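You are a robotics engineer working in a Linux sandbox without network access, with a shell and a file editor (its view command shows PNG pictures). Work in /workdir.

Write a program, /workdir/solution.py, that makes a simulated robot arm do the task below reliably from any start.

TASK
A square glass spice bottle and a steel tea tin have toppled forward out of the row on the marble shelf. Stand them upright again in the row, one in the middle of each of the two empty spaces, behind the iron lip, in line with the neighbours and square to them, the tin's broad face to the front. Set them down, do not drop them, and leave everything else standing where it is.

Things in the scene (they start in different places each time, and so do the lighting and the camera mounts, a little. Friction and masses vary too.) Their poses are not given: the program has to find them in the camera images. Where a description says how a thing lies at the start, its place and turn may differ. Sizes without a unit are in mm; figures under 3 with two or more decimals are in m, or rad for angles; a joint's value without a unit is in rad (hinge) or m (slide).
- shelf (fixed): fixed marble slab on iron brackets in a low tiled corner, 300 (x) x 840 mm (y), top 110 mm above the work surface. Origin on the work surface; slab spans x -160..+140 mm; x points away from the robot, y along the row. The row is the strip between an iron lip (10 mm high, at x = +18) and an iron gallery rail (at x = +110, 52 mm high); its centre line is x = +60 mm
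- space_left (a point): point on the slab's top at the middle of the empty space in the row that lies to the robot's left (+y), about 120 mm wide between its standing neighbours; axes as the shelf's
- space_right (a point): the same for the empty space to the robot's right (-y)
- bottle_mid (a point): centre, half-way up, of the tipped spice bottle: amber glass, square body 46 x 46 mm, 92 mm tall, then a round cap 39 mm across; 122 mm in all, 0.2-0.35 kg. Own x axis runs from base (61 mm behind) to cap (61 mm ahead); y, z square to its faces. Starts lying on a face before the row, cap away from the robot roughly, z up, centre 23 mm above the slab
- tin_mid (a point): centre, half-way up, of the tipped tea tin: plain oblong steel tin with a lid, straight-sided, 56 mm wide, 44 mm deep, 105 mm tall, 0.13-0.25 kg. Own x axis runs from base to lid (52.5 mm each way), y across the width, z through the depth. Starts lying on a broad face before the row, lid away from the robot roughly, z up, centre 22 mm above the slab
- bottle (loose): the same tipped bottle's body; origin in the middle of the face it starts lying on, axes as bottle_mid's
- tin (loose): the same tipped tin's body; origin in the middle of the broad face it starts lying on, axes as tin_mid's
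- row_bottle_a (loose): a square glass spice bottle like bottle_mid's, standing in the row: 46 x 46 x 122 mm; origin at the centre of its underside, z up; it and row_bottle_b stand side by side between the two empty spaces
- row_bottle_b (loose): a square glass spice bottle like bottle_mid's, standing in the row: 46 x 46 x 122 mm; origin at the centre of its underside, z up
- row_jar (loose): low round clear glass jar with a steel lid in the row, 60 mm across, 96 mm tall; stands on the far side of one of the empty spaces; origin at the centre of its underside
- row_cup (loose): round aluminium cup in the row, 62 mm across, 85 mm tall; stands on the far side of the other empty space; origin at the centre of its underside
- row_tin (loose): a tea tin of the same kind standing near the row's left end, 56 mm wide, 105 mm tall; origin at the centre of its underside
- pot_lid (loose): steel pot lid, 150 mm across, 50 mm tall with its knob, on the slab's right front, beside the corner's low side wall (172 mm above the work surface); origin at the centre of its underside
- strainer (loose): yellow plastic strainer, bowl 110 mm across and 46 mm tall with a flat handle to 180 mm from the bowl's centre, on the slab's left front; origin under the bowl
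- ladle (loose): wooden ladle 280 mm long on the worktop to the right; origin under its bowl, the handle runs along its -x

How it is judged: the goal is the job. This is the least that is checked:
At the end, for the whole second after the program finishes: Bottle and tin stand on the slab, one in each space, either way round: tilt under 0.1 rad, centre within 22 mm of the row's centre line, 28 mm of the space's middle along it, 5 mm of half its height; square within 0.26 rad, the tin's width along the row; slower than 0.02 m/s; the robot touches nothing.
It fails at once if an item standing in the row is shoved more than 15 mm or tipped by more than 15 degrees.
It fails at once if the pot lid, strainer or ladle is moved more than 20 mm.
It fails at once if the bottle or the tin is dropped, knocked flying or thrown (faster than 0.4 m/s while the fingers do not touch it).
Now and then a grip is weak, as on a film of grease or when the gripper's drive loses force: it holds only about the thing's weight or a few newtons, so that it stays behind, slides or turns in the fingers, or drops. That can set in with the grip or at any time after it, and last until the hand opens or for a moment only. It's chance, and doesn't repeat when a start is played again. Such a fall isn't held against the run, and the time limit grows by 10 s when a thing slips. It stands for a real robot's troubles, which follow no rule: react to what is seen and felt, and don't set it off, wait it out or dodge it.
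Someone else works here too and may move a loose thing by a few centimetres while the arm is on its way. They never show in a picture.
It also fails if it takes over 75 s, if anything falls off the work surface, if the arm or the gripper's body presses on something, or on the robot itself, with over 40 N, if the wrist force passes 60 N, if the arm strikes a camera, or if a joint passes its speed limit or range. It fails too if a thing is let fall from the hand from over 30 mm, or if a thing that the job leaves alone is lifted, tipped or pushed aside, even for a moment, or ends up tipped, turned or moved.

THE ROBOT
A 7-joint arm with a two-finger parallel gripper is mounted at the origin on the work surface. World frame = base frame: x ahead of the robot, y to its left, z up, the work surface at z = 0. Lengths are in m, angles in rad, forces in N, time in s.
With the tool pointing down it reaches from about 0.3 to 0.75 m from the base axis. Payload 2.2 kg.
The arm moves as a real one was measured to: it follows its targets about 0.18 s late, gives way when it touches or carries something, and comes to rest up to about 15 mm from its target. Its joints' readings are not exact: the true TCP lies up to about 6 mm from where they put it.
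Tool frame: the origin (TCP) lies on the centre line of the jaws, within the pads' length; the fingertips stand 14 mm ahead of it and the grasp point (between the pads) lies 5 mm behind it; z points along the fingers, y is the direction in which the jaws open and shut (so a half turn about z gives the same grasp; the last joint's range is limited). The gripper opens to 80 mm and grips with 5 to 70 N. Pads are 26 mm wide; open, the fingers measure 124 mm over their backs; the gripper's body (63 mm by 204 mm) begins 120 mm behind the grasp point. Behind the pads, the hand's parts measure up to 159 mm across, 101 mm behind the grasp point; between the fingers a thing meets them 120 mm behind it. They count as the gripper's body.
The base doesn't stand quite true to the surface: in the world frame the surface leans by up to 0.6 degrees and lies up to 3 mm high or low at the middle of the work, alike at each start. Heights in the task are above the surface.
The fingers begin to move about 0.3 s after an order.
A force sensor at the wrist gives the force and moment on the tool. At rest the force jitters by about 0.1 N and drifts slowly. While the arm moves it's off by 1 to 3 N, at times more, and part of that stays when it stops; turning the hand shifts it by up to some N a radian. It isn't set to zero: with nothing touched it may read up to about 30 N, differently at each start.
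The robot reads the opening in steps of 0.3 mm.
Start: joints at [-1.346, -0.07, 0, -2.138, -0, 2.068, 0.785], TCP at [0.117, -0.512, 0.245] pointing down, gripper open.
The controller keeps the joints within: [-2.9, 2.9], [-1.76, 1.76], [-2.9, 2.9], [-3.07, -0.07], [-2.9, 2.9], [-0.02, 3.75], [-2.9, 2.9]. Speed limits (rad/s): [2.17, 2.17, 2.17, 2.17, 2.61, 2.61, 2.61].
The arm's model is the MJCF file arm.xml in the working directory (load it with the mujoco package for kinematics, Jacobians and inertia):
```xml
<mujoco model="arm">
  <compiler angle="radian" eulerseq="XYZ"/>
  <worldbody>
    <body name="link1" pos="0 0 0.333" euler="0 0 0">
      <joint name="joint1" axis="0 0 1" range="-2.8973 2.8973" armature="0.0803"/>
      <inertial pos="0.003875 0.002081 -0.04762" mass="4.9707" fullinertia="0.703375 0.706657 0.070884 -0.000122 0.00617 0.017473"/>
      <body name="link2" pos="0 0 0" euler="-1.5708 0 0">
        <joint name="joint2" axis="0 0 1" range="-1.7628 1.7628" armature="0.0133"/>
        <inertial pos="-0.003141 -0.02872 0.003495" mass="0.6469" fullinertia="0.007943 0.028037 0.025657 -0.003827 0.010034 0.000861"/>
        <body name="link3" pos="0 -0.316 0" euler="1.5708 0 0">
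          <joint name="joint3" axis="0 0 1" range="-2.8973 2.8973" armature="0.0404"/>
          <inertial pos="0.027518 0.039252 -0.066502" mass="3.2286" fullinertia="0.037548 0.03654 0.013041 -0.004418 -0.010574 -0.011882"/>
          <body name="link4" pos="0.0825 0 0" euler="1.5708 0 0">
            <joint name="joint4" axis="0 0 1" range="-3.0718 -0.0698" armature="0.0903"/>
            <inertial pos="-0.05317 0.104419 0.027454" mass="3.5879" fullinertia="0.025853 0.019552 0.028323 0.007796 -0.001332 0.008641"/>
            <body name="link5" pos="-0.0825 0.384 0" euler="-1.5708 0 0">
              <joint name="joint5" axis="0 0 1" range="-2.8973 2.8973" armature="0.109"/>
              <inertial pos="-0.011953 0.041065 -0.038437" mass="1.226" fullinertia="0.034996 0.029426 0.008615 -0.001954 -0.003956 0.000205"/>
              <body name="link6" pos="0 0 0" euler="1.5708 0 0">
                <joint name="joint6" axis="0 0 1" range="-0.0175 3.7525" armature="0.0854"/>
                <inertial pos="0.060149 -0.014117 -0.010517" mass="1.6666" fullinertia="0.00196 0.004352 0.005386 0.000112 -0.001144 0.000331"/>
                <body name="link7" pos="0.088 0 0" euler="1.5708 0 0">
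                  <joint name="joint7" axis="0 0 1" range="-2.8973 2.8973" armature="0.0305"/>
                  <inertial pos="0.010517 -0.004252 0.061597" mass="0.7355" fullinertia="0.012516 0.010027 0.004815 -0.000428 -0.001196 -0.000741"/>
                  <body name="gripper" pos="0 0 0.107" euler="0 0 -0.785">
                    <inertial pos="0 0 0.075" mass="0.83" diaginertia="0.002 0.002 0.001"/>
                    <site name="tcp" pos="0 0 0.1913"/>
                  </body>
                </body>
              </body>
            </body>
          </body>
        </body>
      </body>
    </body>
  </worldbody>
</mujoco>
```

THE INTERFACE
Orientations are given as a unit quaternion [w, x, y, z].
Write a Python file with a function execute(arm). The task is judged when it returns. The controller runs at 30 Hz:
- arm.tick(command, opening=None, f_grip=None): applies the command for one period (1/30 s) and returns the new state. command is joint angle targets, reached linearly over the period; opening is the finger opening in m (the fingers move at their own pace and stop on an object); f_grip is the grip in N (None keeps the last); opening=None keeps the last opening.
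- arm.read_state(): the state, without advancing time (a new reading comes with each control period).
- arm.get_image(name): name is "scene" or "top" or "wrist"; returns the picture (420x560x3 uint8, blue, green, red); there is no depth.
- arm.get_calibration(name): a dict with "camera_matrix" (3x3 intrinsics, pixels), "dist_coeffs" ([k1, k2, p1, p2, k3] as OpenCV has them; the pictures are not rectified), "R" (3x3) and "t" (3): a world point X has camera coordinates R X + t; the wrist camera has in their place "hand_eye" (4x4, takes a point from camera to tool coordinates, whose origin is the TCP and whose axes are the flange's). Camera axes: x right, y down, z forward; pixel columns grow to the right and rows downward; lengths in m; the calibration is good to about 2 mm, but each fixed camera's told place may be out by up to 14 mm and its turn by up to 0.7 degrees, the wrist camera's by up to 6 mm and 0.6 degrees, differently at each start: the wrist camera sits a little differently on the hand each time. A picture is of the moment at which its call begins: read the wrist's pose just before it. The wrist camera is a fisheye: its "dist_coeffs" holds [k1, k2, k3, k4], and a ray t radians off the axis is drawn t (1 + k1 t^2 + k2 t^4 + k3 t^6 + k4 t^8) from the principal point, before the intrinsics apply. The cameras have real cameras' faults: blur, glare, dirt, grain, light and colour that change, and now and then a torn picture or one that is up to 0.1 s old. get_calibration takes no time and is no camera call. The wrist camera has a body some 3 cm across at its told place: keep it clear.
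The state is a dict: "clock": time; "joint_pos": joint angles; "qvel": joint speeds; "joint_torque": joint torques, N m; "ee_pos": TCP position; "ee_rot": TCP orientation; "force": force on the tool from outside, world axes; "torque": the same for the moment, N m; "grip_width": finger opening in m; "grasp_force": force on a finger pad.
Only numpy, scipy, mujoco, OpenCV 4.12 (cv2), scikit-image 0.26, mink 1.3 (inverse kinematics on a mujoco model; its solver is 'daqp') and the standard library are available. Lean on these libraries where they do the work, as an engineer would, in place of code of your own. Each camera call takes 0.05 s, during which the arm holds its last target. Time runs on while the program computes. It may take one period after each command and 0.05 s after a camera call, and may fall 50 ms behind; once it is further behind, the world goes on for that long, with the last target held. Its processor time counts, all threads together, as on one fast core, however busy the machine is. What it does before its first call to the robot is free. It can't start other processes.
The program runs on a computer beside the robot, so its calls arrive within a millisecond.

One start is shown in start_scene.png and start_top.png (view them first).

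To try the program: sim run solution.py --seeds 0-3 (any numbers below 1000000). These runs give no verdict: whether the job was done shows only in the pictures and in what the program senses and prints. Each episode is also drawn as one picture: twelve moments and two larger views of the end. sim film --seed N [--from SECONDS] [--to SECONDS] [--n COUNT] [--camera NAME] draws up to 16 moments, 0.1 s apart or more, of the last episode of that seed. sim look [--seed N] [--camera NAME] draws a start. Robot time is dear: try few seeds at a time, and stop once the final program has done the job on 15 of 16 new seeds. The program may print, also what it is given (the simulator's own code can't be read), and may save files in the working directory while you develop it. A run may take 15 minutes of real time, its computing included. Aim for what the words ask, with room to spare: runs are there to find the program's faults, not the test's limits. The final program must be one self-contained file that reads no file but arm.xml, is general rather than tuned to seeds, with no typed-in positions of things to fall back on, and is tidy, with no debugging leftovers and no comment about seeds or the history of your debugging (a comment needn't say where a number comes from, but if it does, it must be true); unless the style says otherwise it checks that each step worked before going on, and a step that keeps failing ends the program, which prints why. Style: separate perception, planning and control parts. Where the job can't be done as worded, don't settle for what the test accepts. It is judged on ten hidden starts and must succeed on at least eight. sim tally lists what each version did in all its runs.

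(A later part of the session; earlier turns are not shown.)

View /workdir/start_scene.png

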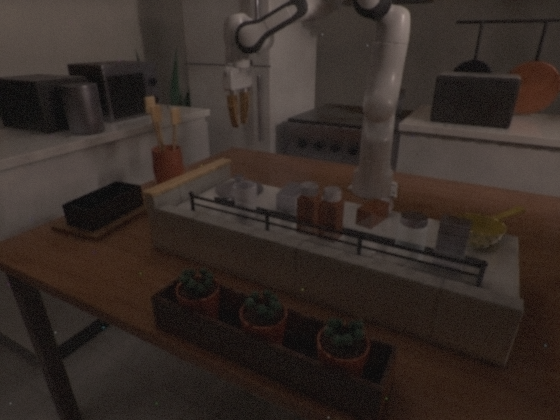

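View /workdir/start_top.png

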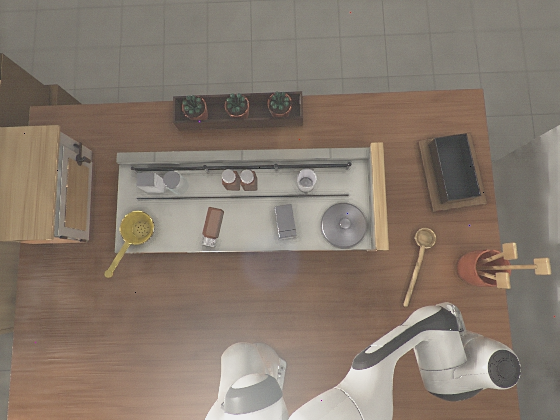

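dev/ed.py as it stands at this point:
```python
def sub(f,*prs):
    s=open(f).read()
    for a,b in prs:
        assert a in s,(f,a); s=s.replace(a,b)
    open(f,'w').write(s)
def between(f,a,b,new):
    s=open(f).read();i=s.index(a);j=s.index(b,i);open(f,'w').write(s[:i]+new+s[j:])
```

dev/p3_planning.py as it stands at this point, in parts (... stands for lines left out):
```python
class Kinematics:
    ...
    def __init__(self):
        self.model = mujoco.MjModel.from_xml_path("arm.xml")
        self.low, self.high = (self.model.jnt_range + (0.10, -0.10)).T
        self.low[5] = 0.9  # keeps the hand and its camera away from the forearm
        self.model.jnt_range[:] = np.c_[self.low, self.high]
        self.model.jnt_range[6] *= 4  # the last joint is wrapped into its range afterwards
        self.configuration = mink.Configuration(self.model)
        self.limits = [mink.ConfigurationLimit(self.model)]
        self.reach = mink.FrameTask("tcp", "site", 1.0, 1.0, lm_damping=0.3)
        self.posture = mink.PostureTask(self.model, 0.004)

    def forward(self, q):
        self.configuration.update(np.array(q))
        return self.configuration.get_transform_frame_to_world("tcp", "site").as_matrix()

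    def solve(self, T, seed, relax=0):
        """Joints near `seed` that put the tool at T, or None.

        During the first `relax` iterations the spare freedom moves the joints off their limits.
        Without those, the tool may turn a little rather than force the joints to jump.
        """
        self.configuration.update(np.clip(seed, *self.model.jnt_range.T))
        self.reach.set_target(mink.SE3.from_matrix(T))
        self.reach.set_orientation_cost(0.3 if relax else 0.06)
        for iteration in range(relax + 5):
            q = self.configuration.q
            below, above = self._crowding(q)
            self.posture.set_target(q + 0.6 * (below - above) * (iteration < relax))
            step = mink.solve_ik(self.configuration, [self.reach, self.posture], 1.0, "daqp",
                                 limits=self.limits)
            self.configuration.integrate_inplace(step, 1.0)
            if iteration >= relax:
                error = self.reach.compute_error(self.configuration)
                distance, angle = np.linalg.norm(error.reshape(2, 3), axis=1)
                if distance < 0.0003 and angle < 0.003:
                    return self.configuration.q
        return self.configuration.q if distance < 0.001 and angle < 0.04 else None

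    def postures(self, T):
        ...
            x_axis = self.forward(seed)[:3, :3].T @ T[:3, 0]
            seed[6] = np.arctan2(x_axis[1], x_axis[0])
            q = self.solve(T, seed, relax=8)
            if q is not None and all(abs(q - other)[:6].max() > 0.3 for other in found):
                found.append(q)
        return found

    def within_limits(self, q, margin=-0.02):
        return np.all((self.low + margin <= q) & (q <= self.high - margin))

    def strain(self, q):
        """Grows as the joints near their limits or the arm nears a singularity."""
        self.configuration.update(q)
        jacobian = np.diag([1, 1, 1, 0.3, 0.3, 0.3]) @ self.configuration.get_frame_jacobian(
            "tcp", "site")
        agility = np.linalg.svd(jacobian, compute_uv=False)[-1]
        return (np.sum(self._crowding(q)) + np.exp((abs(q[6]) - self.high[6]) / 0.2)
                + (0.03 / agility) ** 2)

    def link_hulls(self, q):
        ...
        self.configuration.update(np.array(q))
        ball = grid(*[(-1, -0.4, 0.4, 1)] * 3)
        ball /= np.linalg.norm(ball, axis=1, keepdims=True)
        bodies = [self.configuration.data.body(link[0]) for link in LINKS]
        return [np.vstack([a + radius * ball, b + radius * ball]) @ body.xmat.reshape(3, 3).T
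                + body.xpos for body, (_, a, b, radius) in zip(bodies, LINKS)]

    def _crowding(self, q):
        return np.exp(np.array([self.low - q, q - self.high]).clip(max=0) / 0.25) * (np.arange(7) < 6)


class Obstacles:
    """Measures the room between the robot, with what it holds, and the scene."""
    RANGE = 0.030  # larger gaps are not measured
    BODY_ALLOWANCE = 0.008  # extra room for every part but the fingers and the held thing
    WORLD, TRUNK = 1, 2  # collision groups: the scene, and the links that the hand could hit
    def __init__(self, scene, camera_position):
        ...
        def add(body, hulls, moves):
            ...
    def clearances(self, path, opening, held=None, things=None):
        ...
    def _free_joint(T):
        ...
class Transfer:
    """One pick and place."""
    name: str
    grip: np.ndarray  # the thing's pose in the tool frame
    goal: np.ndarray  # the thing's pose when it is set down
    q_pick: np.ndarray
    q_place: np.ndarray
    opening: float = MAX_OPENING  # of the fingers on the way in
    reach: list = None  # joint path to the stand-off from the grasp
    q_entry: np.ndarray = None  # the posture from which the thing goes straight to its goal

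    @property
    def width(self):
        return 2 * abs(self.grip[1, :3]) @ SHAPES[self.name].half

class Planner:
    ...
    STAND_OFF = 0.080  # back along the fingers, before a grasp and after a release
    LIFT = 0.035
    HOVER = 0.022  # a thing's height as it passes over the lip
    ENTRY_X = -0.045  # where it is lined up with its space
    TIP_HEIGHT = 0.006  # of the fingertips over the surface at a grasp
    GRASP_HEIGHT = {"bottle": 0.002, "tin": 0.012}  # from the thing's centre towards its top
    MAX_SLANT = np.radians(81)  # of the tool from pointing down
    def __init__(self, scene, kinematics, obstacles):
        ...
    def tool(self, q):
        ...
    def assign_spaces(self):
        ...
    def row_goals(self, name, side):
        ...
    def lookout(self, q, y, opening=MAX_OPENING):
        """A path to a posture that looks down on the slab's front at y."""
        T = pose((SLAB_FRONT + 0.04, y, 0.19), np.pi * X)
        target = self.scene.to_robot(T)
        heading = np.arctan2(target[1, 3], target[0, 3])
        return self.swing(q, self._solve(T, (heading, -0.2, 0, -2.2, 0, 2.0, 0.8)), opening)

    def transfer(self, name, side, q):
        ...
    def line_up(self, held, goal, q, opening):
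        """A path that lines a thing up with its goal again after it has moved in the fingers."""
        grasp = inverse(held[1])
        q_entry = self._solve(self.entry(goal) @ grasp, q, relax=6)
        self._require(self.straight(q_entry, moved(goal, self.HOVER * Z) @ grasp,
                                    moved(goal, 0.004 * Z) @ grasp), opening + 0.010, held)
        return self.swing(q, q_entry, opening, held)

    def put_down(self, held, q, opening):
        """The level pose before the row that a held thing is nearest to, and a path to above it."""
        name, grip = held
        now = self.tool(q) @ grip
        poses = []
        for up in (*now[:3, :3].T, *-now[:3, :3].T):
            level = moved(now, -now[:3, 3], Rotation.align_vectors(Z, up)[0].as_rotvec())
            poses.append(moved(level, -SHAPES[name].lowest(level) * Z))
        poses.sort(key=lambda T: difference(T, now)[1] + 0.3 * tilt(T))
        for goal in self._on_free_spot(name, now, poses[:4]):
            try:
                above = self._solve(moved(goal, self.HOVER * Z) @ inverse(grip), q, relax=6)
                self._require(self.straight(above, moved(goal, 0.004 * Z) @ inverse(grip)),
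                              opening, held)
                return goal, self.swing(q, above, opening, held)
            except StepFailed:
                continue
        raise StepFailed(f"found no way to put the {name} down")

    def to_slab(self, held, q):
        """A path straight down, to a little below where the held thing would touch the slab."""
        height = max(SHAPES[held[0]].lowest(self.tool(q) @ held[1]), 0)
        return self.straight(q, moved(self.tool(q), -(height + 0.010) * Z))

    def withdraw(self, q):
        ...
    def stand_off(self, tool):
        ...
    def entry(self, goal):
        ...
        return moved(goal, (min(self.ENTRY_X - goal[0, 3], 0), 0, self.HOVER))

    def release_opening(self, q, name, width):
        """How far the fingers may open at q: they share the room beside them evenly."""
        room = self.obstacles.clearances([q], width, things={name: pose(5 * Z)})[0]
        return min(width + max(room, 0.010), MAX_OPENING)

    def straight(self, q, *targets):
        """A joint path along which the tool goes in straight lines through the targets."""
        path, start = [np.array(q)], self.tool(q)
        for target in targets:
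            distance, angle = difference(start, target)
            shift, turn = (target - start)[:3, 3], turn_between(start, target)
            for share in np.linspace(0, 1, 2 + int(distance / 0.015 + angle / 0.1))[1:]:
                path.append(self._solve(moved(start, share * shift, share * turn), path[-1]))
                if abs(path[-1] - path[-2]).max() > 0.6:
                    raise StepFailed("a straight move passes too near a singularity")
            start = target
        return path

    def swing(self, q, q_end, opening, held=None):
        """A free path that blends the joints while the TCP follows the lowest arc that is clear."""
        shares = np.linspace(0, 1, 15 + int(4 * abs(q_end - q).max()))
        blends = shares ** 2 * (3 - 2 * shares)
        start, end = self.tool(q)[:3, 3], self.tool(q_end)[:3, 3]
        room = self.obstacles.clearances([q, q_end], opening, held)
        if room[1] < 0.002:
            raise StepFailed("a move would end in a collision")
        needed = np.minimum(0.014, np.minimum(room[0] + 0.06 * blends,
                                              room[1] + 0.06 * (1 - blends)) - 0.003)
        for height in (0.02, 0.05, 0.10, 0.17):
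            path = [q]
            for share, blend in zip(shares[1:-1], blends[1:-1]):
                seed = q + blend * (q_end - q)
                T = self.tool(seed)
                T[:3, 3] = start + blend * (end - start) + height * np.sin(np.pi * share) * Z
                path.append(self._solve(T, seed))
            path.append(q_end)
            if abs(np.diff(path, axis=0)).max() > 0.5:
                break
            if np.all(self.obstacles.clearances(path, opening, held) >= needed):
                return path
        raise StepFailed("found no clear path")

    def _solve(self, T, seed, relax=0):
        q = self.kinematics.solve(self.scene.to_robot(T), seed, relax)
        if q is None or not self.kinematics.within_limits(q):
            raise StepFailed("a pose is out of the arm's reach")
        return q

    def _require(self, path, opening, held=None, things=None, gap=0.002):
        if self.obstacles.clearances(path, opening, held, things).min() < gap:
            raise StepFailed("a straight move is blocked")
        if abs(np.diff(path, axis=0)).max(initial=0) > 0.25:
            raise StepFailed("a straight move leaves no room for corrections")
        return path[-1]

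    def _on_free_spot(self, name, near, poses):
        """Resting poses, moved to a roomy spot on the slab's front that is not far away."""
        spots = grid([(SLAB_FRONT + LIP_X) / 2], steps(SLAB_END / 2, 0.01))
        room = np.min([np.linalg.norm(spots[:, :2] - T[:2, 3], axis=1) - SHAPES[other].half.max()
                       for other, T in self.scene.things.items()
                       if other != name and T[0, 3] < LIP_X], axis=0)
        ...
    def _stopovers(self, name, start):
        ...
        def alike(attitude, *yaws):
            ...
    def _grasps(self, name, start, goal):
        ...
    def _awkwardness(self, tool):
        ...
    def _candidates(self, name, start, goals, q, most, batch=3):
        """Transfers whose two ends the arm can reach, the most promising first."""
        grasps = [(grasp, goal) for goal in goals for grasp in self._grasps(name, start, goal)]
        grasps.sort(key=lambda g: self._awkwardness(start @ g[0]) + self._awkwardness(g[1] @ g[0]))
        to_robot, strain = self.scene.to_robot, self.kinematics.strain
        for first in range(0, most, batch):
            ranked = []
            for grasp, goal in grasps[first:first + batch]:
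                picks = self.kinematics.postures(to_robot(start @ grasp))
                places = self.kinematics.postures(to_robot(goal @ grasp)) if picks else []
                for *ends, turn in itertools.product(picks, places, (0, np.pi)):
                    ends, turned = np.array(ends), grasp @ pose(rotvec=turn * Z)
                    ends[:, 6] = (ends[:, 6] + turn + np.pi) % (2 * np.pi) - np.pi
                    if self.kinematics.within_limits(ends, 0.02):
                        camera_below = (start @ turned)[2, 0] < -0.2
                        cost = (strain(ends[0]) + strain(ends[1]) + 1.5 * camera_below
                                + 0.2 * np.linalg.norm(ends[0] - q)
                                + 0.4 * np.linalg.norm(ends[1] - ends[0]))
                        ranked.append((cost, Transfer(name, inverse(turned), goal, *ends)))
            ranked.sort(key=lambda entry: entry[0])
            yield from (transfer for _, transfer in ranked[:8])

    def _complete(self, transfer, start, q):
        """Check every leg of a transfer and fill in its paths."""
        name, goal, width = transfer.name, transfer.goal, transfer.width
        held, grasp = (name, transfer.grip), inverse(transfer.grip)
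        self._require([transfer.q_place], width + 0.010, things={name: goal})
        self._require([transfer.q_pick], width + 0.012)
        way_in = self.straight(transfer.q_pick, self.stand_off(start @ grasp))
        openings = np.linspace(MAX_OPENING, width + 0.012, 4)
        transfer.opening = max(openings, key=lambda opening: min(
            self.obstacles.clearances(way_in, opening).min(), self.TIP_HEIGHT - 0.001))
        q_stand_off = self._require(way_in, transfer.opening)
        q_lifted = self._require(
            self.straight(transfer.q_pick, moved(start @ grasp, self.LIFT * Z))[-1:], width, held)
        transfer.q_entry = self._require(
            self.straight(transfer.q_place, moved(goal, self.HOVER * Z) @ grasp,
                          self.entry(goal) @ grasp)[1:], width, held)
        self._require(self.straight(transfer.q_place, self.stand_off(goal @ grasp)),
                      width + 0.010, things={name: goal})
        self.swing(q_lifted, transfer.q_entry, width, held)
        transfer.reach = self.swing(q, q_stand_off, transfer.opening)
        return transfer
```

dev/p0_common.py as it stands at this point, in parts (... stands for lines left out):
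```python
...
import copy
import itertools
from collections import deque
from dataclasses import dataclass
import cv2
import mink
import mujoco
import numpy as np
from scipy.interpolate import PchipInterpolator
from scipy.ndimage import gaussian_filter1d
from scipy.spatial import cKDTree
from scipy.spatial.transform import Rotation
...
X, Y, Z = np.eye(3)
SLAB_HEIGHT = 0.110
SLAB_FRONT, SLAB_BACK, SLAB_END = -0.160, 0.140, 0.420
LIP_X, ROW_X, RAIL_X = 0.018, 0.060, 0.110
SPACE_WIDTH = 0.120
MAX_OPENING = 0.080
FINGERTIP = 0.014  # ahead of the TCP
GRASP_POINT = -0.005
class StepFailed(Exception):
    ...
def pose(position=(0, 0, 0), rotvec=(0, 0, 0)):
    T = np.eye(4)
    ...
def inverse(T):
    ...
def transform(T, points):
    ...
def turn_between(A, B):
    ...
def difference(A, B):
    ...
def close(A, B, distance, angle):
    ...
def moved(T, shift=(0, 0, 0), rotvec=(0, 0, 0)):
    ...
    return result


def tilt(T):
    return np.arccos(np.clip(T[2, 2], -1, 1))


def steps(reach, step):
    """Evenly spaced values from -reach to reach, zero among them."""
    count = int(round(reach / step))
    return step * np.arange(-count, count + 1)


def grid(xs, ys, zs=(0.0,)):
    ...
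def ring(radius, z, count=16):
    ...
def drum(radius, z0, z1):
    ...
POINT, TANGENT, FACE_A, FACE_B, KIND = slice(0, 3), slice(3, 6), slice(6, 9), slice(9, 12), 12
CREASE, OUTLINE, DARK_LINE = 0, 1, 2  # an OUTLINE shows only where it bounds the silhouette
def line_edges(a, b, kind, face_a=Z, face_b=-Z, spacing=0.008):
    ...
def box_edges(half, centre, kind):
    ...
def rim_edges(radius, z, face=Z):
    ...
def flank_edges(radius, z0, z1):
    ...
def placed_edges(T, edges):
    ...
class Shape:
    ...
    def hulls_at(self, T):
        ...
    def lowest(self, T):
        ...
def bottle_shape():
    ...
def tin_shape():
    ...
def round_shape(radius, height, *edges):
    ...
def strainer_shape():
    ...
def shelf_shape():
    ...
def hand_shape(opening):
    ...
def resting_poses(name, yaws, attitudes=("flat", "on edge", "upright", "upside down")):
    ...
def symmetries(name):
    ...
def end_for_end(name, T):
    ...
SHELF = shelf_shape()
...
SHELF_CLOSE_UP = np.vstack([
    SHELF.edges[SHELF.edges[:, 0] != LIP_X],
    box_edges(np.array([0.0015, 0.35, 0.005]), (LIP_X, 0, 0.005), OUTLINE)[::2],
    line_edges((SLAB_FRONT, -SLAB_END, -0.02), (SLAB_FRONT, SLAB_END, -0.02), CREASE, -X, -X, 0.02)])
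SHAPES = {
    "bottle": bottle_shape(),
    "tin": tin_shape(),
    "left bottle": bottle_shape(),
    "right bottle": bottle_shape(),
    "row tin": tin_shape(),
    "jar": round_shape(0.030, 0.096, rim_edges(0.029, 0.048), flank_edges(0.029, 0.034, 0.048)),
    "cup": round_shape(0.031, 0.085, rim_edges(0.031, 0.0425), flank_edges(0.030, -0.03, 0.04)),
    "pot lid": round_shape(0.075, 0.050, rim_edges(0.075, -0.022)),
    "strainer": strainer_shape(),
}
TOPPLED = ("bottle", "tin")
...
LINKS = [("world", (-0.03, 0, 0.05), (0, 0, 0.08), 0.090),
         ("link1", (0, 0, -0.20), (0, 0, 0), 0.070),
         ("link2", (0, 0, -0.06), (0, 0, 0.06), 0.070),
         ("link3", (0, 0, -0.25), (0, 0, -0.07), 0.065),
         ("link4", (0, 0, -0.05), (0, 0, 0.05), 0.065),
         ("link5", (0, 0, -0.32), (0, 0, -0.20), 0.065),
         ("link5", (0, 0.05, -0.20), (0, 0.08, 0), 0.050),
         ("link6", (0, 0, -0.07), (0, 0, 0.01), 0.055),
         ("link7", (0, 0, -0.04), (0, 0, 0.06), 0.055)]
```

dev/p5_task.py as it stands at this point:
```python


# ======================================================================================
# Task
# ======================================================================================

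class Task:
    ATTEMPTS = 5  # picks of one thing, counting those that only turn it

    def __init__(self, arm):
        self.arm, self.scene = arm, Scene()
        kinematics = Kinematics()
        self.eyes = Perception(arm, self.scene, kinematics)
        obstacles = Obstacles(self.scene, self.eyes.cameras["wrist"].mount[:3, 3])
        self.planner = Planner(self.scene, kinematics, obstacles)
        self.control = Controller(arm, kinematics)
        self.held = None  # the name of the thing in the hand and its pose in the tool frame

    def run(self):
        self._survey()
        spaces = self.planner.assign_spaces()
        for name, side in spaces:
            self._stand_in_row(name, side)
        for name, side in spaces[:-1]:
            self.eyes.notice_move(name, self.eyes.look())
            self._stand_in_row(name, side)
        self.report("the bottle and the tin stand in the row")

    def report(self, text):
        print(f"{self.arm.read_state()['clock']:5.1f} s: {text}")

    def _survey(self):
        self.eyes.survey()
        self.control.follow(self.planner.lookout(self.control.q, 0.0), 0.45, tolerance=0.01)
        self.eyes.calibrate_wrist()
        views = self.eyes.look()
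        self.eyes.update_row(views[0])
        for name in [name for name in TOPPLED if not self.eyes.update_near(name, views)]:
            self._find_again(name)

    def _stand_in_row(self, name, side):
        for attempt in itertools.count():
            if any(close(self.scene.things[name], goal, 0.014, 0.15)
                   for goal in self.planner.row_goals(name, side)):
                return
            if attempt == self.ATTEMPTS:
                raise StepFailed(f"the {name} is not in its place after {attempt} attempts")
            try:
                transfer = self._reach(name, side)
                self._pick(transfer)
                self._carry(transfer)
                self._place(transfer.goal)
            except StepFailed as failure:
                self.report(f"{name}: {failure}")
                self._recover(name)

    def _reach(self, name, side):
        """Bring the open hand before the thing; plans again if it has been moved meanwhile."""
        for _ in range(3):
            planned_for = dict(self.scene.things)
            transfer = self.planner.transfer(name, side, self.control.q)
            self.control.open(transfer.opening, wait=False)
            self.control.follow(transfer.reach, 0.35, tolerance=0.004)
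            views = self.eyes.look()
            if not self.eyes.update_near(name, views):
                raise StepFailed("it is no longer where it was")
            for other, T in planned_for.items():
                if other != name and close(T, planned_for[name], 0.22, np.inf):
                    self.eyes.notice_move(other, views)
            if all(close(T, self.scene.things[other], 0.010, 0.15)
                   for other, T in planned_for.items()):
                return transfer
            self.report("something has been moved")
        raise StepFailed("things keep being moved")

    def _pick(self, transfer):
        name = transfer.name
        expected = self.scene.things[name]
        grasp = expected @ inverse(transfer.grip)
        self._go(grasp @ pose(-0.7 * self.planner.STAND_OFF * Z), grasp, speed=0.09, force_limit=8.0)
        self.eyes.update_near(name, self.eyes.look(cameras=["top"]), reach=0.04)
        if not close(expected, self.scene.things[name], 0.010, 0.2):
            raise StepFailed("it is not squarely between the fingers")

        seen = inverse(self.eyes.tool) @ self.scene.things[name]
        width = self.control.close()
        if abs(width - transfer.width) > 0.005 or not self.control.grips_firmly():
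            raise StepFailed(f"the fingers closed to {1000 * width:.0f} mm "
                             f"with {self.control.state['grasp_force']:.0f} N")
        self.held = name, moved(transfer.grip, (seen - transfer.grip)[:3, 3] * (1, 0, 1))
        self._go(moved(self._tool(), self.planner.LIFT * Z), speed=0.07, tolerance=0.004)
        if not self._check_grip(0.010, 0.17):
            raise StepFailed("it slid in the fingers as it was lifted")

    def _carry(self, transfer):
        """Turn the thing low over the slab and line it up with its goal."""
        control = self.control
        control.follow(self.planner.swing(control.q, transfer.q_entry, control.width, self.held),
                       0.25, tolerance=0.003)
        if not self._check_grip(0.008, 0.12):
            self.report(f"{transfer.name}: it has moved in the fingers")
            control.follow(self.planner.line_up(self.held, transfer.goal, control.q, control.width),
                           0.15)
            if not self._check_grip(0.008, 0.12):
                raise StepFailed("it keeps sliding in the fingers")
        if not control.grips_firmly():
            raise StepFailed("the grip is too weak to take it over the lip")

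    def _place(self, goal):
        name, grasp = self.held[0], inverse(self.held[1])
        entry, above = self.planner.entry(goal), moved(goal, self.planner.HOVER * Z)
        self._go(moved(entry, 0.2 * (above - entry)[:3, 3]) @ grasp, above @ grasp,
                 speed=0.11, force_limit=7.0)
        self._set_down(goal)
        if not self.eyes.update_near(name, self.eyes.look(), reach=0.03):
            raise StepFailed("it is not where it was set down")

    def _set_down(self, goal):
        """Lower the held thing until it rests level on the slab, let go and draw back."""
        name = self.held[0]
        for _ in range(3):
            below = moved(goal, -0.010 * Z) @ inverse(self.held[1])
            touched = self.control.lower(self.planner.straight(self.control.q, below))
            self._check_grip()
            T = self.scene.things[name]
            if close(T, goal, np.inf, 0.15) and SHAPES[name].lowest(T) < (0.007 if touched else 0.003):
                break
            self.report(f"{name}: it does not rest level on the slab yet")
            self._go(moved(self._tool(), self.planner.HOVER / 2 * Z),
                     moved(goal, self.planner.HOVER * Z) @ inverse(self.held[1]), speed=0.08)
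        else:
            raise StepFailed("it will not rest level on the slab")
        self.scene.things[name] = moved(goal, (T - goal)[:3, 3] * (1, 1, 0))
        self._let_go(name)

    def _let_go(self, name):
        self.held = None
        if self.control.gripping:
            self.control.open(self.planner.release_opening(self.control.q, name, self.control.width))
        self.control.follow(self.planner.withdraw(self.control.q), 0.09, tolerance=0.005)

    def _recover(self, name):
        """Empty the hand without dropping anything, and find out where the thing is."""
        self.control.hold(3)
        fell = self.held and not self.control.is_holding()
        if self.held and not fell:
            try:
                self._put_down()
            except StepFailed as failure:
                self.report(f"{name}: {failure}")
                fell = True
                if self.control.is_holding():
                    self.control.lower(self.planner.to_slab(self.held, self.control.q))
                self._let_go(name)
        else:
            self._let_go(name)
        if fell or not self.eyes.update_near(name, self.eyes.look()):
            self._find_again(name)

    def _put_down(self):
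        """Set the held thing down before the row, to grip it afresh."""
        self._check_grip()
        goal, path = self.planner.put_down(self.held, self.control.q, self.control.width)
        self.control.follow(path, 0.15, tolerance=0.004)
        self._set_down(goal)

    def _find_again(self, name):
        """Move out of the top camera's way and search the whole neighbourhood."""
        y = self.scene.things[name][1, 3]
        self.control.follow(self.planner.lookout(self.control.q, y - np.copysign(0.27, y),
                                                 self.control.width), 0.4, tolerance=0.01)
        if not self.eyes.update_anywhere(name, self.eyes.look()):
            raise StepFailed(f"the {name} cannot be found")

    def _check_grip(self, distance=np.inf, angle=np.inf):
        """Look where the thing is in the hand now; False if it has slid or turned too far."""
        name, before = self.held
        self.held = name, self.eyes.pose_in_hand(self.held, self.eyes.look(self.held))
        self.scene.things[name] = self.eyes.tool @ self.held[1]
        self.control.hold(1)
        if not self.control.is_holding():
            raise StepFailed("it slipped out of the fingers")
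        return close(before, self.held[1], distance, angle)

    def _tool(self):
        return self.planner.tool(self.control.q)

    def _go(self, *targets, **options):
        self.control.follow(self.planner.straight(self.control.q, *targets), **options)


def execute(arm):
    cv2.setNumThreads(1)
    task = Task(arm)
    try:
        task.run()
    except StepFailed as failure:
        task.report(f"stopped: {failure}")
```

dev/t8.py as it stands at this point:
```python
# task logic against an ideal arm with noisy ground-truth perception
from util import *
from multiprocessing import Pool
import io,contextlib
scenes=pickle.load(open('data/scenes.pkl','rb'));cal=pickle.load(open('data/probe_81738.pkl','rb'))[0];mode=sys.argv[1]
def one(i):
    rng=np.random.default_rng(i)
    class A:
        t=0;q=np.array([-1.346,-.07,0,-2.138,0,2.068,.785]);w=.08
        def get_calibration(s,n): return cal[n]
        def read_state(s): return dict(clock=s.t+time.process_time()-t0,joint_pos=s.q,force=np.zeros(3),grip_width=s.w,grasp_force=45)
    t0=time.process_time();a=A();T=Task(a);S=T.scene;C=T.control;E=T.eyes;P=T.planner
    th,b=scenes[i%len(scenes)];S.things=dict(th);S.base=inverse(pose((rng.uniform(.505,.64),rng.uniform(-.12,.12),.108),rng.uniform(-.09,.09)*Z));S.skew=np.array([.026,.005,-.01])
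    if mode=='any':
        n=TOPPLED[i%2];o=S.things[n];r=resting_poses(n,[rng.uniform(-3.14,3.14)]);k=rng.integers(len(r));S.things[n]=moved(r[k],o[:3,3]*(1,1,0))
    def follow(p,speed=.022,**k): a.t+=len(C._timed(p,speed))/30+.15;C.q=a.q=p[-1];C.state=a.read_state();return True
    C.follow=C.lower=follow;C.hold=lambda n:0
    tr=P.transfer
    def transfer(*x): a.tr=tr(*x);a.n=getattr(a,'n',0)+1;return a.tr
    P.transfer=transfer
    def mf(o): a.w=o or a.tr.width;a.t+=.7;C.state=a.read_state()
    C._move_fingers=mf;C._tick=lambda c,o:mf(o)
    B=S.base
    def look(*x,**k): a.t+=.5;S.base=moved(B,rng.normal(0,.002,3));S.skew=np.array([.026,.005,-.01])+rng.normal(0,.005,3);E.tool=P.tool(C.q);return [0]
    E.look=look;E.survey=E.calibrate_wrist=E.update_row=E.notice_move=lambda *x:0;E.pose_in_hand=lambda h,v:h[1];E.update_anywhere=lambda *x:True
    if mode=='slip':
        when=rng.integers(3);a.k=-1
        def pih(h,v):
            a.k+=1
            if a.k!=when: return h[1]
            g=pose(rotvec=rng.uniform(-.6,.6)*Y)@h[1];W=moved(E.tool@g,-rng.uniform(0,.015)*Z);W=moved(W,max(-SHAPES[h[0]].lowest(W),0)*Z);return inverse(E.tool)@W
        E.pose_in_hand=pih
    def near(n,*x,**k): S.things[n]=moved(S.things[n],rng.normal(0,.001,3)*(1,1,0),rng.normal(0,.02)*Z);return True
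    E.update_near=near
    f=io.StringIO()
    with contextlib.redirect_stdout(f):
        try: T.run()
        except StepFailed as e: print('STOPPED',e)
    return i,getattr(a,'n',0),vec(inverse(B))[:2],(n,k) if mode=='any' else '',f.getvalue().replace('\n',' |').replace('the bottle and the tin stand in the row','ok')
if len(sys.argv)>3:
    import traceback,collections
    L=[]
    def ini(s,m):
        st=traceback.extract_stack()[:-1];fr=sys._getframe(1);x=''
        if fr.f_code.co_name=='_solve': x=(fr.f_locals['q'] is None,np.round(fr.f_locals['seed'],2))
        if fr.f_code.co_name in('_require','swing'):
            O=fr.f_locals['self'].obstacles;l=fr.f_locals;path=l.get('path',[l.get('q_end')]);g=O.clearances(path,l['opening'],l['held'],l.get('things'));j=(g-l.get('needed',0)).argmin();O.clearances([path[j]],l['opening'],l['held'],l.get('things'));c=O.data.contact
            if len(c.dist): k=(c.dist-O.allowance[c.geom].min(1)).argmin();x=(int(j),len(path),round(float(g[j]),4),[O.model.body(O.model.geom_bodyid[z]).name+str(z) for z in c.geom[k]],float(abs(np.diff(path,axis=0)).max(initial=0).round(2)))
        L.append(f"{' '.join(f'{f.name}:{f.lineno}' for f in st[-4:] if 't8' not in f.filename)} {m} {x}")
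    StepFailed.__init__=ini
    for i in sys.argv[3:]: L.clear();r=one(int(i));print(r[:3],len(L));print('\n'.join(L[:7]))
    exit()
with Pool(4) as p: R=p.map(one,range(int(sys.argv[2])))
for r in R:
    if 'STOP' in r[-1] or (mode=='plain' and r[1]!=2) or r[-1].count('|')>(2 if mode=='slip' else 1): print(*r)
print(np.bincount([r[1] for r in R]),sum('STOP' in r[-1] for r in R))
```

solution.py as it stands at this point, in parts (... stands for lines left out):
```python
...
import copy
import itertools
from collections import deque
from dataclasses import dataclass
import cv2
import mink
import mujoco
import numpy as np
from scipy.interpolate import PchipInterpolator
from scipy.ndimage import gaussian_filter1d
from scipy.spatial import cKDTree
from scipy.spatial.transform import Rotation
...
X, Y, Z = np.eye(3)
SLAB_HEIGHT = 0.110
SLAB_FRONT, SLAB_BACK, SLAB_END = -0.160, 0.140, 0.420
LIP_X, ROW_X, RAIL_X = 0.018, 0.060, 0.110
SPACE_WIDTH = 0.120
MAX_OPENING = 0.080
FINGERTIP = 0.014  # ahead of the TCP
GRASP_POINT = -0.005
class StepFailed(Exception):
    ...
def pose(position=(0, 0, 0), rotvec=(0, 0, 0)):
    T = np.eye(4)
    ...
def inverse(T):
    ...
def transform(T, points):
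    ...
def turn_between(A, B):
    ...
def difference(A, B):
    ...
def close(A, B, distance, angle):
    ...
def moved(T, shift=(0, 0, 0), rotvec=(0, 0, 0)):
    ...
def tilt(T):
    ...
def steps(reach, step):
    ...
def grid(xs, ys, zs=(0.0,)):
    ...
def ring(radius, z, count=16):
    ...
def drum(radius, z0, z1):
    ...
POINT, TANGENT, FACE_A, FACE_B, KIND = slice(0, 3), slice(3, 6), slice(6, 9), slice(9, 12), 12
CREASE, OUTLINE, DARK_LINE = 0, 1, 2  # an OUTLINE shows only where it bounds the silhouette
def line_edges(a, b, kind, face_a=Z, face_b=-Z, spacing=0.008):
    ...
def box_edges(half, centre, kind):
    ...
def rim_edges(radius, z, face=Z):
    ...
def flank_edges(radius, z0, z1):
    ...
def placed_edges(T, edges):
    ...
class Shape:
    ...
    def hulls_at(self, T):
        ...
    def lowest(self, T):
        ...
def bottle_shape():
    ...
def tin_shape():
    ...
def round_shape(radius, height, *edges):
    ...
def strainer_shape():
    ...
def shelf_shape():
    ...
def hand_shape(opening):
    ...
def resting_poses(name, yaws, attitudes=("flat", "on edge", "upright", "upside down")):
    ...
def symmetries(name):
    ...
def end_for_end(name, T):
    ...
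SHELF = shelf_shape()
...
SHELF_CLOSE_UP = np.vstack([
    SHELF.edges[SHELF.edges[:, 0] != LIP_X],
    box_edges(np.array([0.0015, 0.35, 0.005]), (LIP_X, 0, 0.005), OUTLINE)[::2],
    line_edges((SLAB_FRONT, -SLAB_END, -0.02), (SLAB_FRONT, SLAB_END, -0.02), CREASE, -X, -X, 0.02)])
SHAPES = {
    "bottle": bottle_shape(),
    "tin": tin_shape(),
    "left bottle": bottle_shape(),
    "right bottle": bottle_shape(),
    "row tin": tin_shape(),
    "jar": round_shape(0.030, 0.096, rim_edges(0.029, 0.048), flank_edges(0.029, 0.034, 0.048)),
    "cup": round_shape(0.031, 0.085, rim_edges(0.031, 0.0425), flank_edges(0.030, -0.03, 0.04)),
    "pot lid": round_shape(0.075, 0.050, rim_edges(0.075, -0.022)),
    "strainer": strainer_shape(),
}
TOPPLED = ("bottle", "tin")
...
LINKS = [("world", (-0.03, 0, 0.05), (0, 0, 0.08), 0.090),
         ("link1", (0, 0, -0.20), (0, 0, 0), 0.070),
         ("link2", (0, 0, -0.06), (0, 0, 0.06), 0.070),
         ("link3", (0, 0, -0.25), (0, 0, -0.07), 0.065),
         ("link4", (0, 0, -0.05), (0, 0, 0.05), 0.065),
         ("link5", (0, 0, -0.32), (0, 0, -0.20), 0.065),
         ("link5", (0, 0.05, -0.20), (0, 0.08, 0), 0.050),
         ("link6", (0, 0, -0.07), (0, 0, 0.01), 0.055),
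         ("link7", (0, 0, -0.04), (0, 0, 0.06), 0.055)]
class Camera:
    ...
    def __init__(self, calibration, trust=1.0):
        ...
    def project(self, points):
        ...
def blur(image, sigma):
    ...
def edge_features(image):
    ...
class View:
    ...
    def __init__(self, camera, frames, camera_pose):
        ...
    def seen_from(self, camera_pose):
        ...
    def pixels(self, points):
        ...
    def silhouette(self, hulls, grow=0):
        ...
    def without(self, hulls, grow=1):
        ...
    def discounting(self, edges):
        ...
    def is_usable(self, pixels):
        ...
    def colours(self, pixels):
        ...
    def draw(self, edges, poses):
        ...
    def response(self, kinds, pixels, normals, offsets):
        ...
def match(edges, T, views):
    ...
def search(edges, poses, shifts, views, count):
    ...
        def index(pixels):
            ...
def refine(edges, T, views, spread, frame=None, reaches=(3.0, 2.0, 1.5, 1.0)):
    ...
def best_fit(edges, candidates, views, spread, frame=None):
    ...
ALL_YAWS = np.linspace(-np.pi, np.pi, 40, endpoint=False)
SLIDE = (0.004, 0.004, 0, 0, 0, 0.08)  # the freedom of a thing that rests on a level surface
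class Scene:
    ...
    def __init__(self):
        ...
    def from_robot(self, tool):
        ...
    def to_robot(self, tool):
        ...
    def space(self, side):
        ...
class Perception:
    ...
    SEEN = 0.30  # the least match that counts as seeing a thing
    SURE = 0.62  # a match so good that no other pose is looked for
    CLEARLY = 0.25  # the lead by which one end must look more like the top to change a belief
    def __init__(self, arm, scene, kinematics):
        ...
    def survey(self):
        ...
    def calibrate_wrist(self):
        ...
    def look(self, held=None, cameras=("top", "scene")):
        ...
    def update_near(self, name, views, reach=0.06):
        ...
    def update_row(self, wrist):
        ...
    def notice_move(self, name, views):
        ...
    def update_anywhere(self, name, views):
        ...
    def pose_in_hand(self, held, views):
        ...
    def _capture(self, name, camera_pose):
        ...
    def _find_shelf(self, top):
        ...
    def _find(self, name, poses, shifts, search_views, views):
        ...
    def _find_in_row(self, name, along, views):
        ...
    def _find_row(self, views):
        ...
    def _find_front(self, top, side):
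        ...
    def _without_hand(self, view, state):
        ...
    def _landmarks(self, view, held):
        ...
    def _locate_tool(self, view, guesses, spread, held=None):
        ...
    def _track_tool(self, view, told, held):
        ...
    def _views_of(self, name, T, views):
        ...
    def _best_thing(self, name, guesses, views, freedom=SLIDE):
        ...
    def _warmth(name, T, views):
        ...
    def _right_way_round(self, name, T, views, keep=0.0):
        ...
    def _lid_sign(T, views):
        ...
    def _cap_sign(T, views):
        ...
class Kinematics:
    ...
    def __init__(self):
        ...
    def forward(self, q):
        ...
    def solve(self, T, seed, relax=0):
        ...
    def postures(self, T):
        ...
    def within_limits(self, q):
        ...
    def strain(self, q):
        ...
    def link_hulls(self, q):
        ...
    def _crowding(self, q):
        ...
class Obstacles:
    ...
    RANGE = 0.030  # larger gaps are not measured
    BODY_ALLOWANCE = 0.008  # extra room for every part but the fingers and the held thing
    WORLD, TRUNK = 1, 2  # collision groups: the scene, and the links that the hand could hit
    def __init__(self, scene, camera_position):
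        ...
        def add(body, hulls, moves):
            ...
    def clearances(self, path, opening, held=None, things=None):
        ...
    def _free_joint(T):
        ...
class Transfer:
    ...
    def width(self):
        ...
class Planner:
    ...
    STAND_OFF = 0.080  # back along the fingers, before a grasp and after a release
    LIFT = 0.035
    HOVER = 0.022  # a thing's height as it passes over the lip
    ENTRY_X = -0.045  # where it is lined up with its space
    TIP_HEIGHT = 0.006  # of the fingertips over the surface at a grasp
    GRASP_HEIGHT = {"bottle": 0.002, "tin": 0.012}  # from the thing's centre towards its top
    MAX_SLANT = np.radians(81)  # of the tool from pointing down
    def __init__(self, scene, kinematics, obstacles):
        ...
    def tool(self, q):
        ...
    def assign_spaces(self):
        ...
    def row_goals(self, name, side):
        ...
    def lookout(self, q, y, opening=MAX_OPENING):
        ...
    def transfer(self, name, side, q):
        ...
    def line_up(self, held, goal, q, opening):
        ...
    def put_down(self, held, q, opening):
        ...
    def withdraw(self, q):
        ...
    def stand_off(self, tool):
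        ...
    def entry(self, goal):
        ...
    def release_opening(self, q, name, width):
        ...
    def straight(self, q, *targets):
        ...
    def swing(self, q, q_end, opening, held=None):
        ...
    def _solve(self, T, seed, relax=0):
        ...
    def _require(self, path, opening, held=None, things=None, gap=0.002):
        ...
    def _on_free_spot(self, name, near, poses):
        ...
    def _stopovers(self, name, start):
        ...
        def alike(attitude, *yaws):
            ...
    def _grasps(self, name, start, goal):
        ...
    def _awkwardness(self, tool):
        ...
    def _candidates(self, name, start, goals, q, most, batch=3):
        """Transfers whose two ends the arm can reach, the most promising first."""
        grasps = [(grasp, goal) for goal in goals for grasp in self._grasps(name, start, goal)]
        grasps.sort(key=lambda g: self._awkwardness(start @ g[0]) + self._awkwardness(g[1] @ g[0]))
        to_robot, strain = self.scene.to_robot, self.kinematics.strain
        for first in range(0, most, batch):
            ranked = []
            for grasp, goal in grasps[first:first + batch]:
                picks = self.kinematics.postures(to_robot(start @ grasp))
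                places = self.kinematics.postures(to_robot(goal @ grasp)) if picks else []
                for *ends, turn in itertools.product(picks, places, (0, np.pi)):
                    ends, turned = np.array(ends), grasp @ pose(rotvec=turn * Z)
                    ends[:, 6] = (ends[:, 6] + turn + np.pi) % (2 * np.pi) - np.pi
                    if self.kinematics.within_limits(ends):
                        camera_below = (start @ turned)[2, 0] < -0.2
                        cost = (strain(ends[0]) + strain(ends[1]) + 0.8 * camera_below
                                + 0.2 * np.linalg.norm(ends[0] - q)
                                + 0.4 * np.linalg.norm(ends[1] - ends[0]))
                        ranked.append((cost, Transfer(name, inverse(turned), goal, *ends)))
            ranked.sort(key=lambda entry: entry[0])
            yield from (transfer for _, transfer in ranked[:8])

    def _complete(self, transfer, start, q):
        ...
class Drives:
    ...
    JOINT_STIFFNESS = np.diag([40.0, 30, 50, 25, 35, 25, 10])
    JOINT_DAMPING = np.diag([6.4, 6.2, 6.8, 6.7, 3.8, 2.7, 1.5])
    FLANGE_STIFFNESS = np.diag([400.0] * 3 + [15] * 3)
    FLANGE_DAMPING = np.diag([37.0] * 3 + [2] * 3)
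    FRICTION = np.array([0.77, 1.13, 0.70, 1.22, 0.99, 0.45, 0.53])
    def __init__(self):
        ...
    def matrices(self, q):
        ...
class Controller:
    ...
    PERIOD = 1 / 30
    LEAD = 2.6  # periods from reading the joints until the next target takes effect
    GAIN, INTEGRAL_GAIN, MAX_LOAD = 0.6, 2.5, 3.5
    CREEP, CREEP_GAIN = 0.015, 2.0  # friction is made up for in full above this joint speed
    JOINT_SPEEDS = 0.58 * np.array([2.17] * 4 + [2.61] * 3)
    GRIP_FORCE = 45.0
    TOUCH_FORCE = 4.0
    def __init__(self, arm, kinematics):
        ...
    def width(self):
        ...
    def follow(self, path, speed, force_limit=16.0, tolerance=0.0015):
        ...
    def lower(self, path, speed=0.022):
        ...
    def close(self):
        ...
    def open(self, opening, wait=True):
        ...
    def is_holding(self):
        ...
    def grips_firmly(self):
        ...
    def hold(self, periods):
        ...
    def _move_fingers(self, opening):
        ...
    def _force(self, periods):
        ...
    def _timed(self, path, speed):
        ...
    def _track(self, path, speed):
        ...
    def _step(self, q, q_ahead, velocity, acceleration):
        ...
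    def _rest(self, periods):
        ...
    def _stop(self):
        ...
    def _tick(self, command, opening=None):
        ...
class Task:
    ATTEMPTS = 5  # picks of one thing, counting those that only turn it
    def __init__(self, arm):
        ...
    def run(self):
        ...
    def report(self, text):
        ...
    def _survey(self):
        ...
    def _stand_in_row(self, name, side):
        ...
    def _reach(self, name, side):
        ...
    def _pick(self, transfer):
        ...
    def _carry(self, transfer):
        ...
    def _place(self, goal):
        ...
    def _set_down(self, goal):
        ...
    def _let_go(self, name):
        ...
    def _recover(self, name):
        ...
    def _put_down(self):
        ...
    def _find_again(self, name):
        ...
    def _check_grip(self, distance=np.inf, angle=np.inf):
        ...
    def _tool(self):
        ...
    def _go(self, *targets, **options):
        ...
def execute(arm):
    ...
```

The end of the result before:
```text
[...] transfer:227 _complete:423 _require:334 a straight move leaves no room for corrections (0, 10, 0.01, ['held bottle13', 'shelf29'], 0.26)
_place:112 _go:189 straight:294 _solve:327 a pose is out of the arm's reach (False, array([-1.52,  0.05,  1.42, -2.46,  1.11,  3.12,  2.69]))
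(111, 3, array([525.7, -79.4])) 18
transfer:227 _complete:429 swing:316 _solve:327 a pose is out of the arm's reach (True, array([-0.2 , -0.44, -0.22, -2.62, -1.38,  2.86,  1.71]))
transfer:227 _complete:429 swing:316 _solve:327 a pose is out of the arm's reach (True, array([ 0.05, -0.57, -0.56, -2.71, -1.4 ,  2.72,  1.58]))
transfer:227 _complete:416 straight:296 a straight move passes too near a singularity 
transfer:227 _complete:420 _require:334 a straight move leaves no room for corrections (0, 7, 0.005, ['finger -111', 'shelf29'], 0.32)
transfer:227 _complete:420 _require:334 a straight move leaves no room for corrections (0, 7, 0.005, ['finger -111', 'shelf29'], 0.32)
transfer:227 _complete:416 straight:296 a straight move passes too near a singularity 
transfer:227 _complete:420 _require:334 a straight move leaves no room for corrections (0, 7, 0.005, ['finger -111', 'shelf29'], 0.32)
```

```bash
cd /workdir; python3 - <<'E'
import sys;sys.path.insert(0,'dev')
from ed import *
f='dev/p3_planning.py'
between(f,'        self.model.jnt_range[6] *= 4','        self.reach = mink','''        self.limits = mink.ConfigurationLimit(self.model)
        self.model.jnt_range[6] *= 4
        self.wrapping_limits = mink.ConfigurationLimit(self.model)  # with the last joint free
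        self.configuration = mink.Configuration(self.model)
''')
between(f,'    def solve(self, T','    def within_limits','''    def solve(self, T, seed, position_only=False):
        """Joints near `seed` that put the tool at T, or None.

        The tool may turn a little rather than force the joints to jump.
        """
        self._start(T, np.clip(seed, self.low, self.high), 0.002 if position_only else 0.05)
        for _ in range(8 if position_only else 4):
            self._iterate(self.limits)
            error = self.reach.compute_error(self.configuration)
            distance, angle = np.linalg.norm(error.reshape(2, 3), axis=1) * (1, not position_only)
            if distance < 0.0003 and angle < 0.005:
                break
        return self.configuration.q if distance < 0.001 and angle < 0.05 else None

    def postures(self, T):
        """The different ways to reach T, with the wrist straight or rolled to either side.

        The spare freedom keeps the joints off their limits. The last joint's limits are ignored.
        """
        heading, found = np.arctan2(T[1, 3], T[0, 3]), []
        for swivel, roll in ((0, 0), (-0.5, -2.0), (0.5, 2.0), (-1.5, -2.4), (1.5, 2.4)):
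            seed = np.array([heading - swivel, -0.3, swivel, -2.4, roll, 2.7, 0])
            x_axis = self.forward(seed)[:3, :3].T @ T[:3, 0]
            seed[6] = np.arctan2(x_axis[1], x_axis[0])
            self._start(T, seed, 0.3)
            for iteration in range(13):
                below, above = self._crowding(self.configuration.q)
                self._iterate(self.wrapping_limits, 0.6 * (below - above) * (iteration < 8))
                if iteration >= 8 and abs(self.reach.compute_error(self.configuration)).max() < 1e-3:
                    q = self.configuration.q
                    if all(abs(q - other)[:6].max() > 0.3 for other in found):
                        found.append(np.r_[q[:6], wrapped(q[6])])
                    break
        return found

''')
sub(f,('''    def _crowding(''','''    def _start(self, T, seed, orientation_cost):
        self.configuration.update(seed)
        self.reach.set_target(mink.SE3.from_matrix(T))
        self.reach.set_orientation_cost(orientation_cost)

    def _iterate(self, limits, drift=0.0):
        self.posture.set_target(self.configuration.q + drift)
        step = mink.solve_ik(self.configuration, [self.reach, self.posture], 1.0, "daqp",
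                             limits=[limits])
        self.configuration.integrate_inplace(step, 1.0)

    def _crowding('''),
("    def within_limits(self, q, margin=-0.02):","    def within_limits(self, q, margin=0.02):"),("within_limits(ends, 0.02)","within_limits(ends)"),
("(ends[:, 6] + turn + np.pi) % (2 * np.pi) - np.pi","wrapped(ends[:, 6] + turn)"),
("+ (0.03 / agility) ** 2)","+ (0.03 / agility) ** 2 + 0.2 * q[2] ** 2)"),
('"""Grows as the joints near their limits or the arm nears a singularity."""','"""Grows near the joints\' limits, near a singularity and as the elbow swings out."""'),
('''        target = self.scene.to_robot(T)
        heading = np.arctan2(target[1, 3], target[0, 3])
        return self.swing(q, self._solve(T, (heading, -0.2, 0, -2.2, 0, 2.0, 0.8)), opening)''','''        return self.swing(q, min(self._postures(T), key=self.kinematics.strain), opening)'''),
("q_entry = self._solve(self.entry(goal) @ grasp, q, relax=6)","q_entry = self._nearest_posture(self.entry(goal) @ grasp, q)"),
("        transfer.reach = self.swing(q, q_stand_off, transfer.opening)\n",'''        try:
            transfer.reach = [self.swing(q, q_stand_off, transfer.opening)]
        except StepFailed:
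            up = self.lookout(q, start[1, 3], transfer.opening)
            transfer.reach = [up, self.swing(up[-1], q_stand_off, transfer.opening)]
'''),("# joint path to the stand-off","# joint paths to the stand-off"),
("> 0.25:\n            raise","> 0.3:\n            raise"))
between(f,'        for goal in self._on_free_spot(name, now, poses[:4]):','    def to_slab','''        poses = [moved(T, rotvec=yaw * Z) for T in poses[:4] for yaw in (0, -0.6, 0.6)]
        for goal in self._on_free_spot(name, now, poses):
            try:
                above = self._nearest_posture(moved(goal, self.HOVER * Z) @ inverse(grip), q)
                self._require(self.straight(above, moved(goal, 0.004 * Z) @ inverse(grip)),
                              opening, held)
                return goal, self.swing(q, above, opening, held)
            except StepFailed:
                continue
        raise StepFailed(f"found no way to put the {name} down")

''')
between(f,'    def straight(','    def swing','''    def straight(self, q, *targets, ending=None):
        """A joint path along which the tool goes in straight lines through the targets.

        If a posture is given as `ending`, the spare freedom is used to end near it.
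        """
        poses = [self.tool(q)]
        for start, target in zip([poses[0], *targets], targets):
            shift, turn = (target - start)[:3, 3], turn_between(start, target)
            count = 2 + int(np.linalg.norm(shift) / 0.015 + np.linalg.norm(turn) / 0.1)
            poses += [moved(start, share * shift, share * turn)
                      for share in np.linspace(0, 1, count)[1:]]
        path = [np.array(q)]
        for done, T in enumerate(poses[1:], 1):
            drift = 0 if ending is None else (ending - path[-1]) / (len(poses) - done)
            path.append(self._solve(T, path[-1] + drift))
        if abs(np.diff(path, axis=0)).max() > 0.6:
            raise StepFailed("a straight move passes too near a singularity")
        return path

''')
between(f,'        for height in (0.02','    def _require','''        for height in (0.02, 0.05, 0.10, 0.17):
            path = []
            for share, blend in zip(shares[1:-1], blends[1:-1]):
                seed = q + blend * (q_end - q)
                T = self.tool(seed)
                T[:3, 3] = start + blend * (end - start) + height * np.sin(np.pi * share) * Z
                path.append(self._solve(T, seed, position_only=True))
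            path = [q, *path, q_end]
            if (abs(np.diff(path, axis=0)).max() < 0.5
                    and np.all(self.obstacles.clearances(path, opening, held) >= needed)):
                return path
        raise StepFailed("found no clear path")

    def _solve(self, T, seed, position_only=False):
        q = self.kinematics.solve(self.scene.to_robot(T), seed, position_only)
        if q is None:
            raise StepFailed("a path leaves the arm's reach")
        return q

    def _postures(self, T):
        postures = [q for q in self.kinematics.postures(self.scene.to_robot(T))
                    if self.kinematics.within_limits(q)]
        if not postures:
            raise StepFailed("a pose is out of the arm's reach")
        return postures

    def _nearest_posture(self, T, q):
        try:
            return self.straight(q, T)[-1]
        except StepFailed:
            return min(self._postures(T), key=lambda other: np.linalg.norm(other - q))

''')
sub('dev/p0_common.py',("def steps(","def wrapped(angle):\n    return (angle + np.pi) % (2 * np.pi) - np.pi\n\n\ndef steps("))
sub('dev/p5_task.py',("            self.control.follow(transfer.reach, 0.35, tolerance=0.004)\n","            for path in transfer.reach:\n                self.control.follow(path, 0.35, tolerance=0.004)\n"),
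("grasp, speed=0.09, force_limit=8.0)","grasp, ending=transfer.q_pick,\n                 speed=0.09, force_limit=8.0)"),
("self._place(transfer.goal)","self._place(transfer)"),
("    def _place(self, goal):\n        name, grasp = self.held[0], inverse(self.held[1])","    def _place(self, transfer):\n        name, goal, grasp = transfer.name, transfer.goal, inverse(self.held[1])"),
("                 speed=0.11,","                 ending=transfer.q_place, speed=0.11,"),
('''                           0.15)
''','''                           0.15)
            transfer.q_place = None
'''),
('''*targets, **options):
        self.control.follow(self.planner.straight(self.control.q, *targets), **options)''','''*targets, ending=None, **options):
        self.control.follow(self.planner.straight(self.control.q, *targets, ending=ending), **options)'''))
sub('dev/t8.py',("    rng=np.random.default_rng(i)\n","    rng=np.random.default_rng(i)\n"))
E
python3 dev/t8.py plain 200; python3 dev/t8.py slip 48;  python3 dev/t8.py any 48
```

```text
53 3 [506.5  52.5]   58.8 s: ok |
54 3 [535.    4.5]   57.0 s: ok |
126 3 [505.8 106. ]   59.4 s: ok |
142 3 [508.  -94.2]   57.8 s: ok |
150 3 [505.7 103.4]   58.7 s: ok |
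156 3 [ 523.7 -118.9]   58.9 s: ok |
171 3 [518.8  62.2]   57.4 s: ok |
[  0   0 193   7] 0
4 3 [632.3   2.7]   19.3 s: bottle: it does not rest level on the slab yet | 19.3 s: bottle: a path leaves the arm's reach | 66.0 s: ok |
10 3 [634.1 -70.2]   14.3 s: bottle: it has moved in the fingers | 14.3 s: bottle: a straight move is blocked | 59.0 s: ok |
13 3 [621.7  85.3]   19.1 s: tin: it does not rest level on the slab yet | 19.1 s: tin: a path leaves the arm's reach | 65.6 s: ok |
14 3 [617.2 -33.4]   14.4 s: bottle: it has moved in the fingers | 14.4 s: bottle: a straight move is blocked | 58.3 s: ok |
17 3 [619.1 -81.4]   18.5 s: tin: it does not rest level on the slab yet | 18.5 s: tin: a path leaves the arm's reach | 63.3 s: ok |
23 3 [598.7  33.9]   15.2 s: tin: it has moved in the fingers | 15.3 s: tin: found no clear path | 60.9 s: ok |
27 3 [599.2 -44.7]   13.9 s: tin: it has moved in the fingers | 14.0 s: tin: a pose is out of the arm's reach | 58.5 s: ok |
30 3 [536.8 -17. ]   14.6 s: tin: it has moved in the fingers | 14.6 s: tin: a pose is out of the arm's reach | 64.1 s: ok |
35 1 [550.6 -10. ]   11.2 s: tin: it slid in the fingers as it was lifted | 29.4 s: tin: found no way to move the tin | 41.6 s: tin: found no way to move the tin | 54.5 s: tin: found no way to move the tin |STOPPED a path leaves the arm's reach |
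36 1 [529.4 -24.4]   18.7 s: bottle: it does not rest level on the slab yet | 18.7 s: bottle: a path leaves the arm's reach | 43.2 s: bottle: found no way to move the bottle |STOPPED a path leaves the arm's reach |
37 3 [600.1  38.8]   19.2 s: tin: it does not rest level on the slab yet | 19.2 s: tin: a path leaves the arm's reach | 67.8 s: ok |
[ 0  2 22 24] 2
18 3 [558.9  52.2] ('bottle', np.int64(2))   4.1 s: bottle: found no way to move the bottle | 64.6 s: ok |
29 3 [511.8   1.5] ('tin', np.int64(2))  22.0 s: tin: found no way to move the tin | 62.5 s: ok |
45 1 [582.4   6.8] ('tin', np.int64(2))  21.7 s: tin: found no way to move the tin | 24.3 s: tin: found no way to move the tin | 26.9 s: tin: found no way to move the tin | 29.6 s: tin: found no way to move the tin | 32.2 s: tin: found no way to move the tin |STOPPED the tin is not in its place after 5 attempts |
[ 0  1 38  9] 1
```

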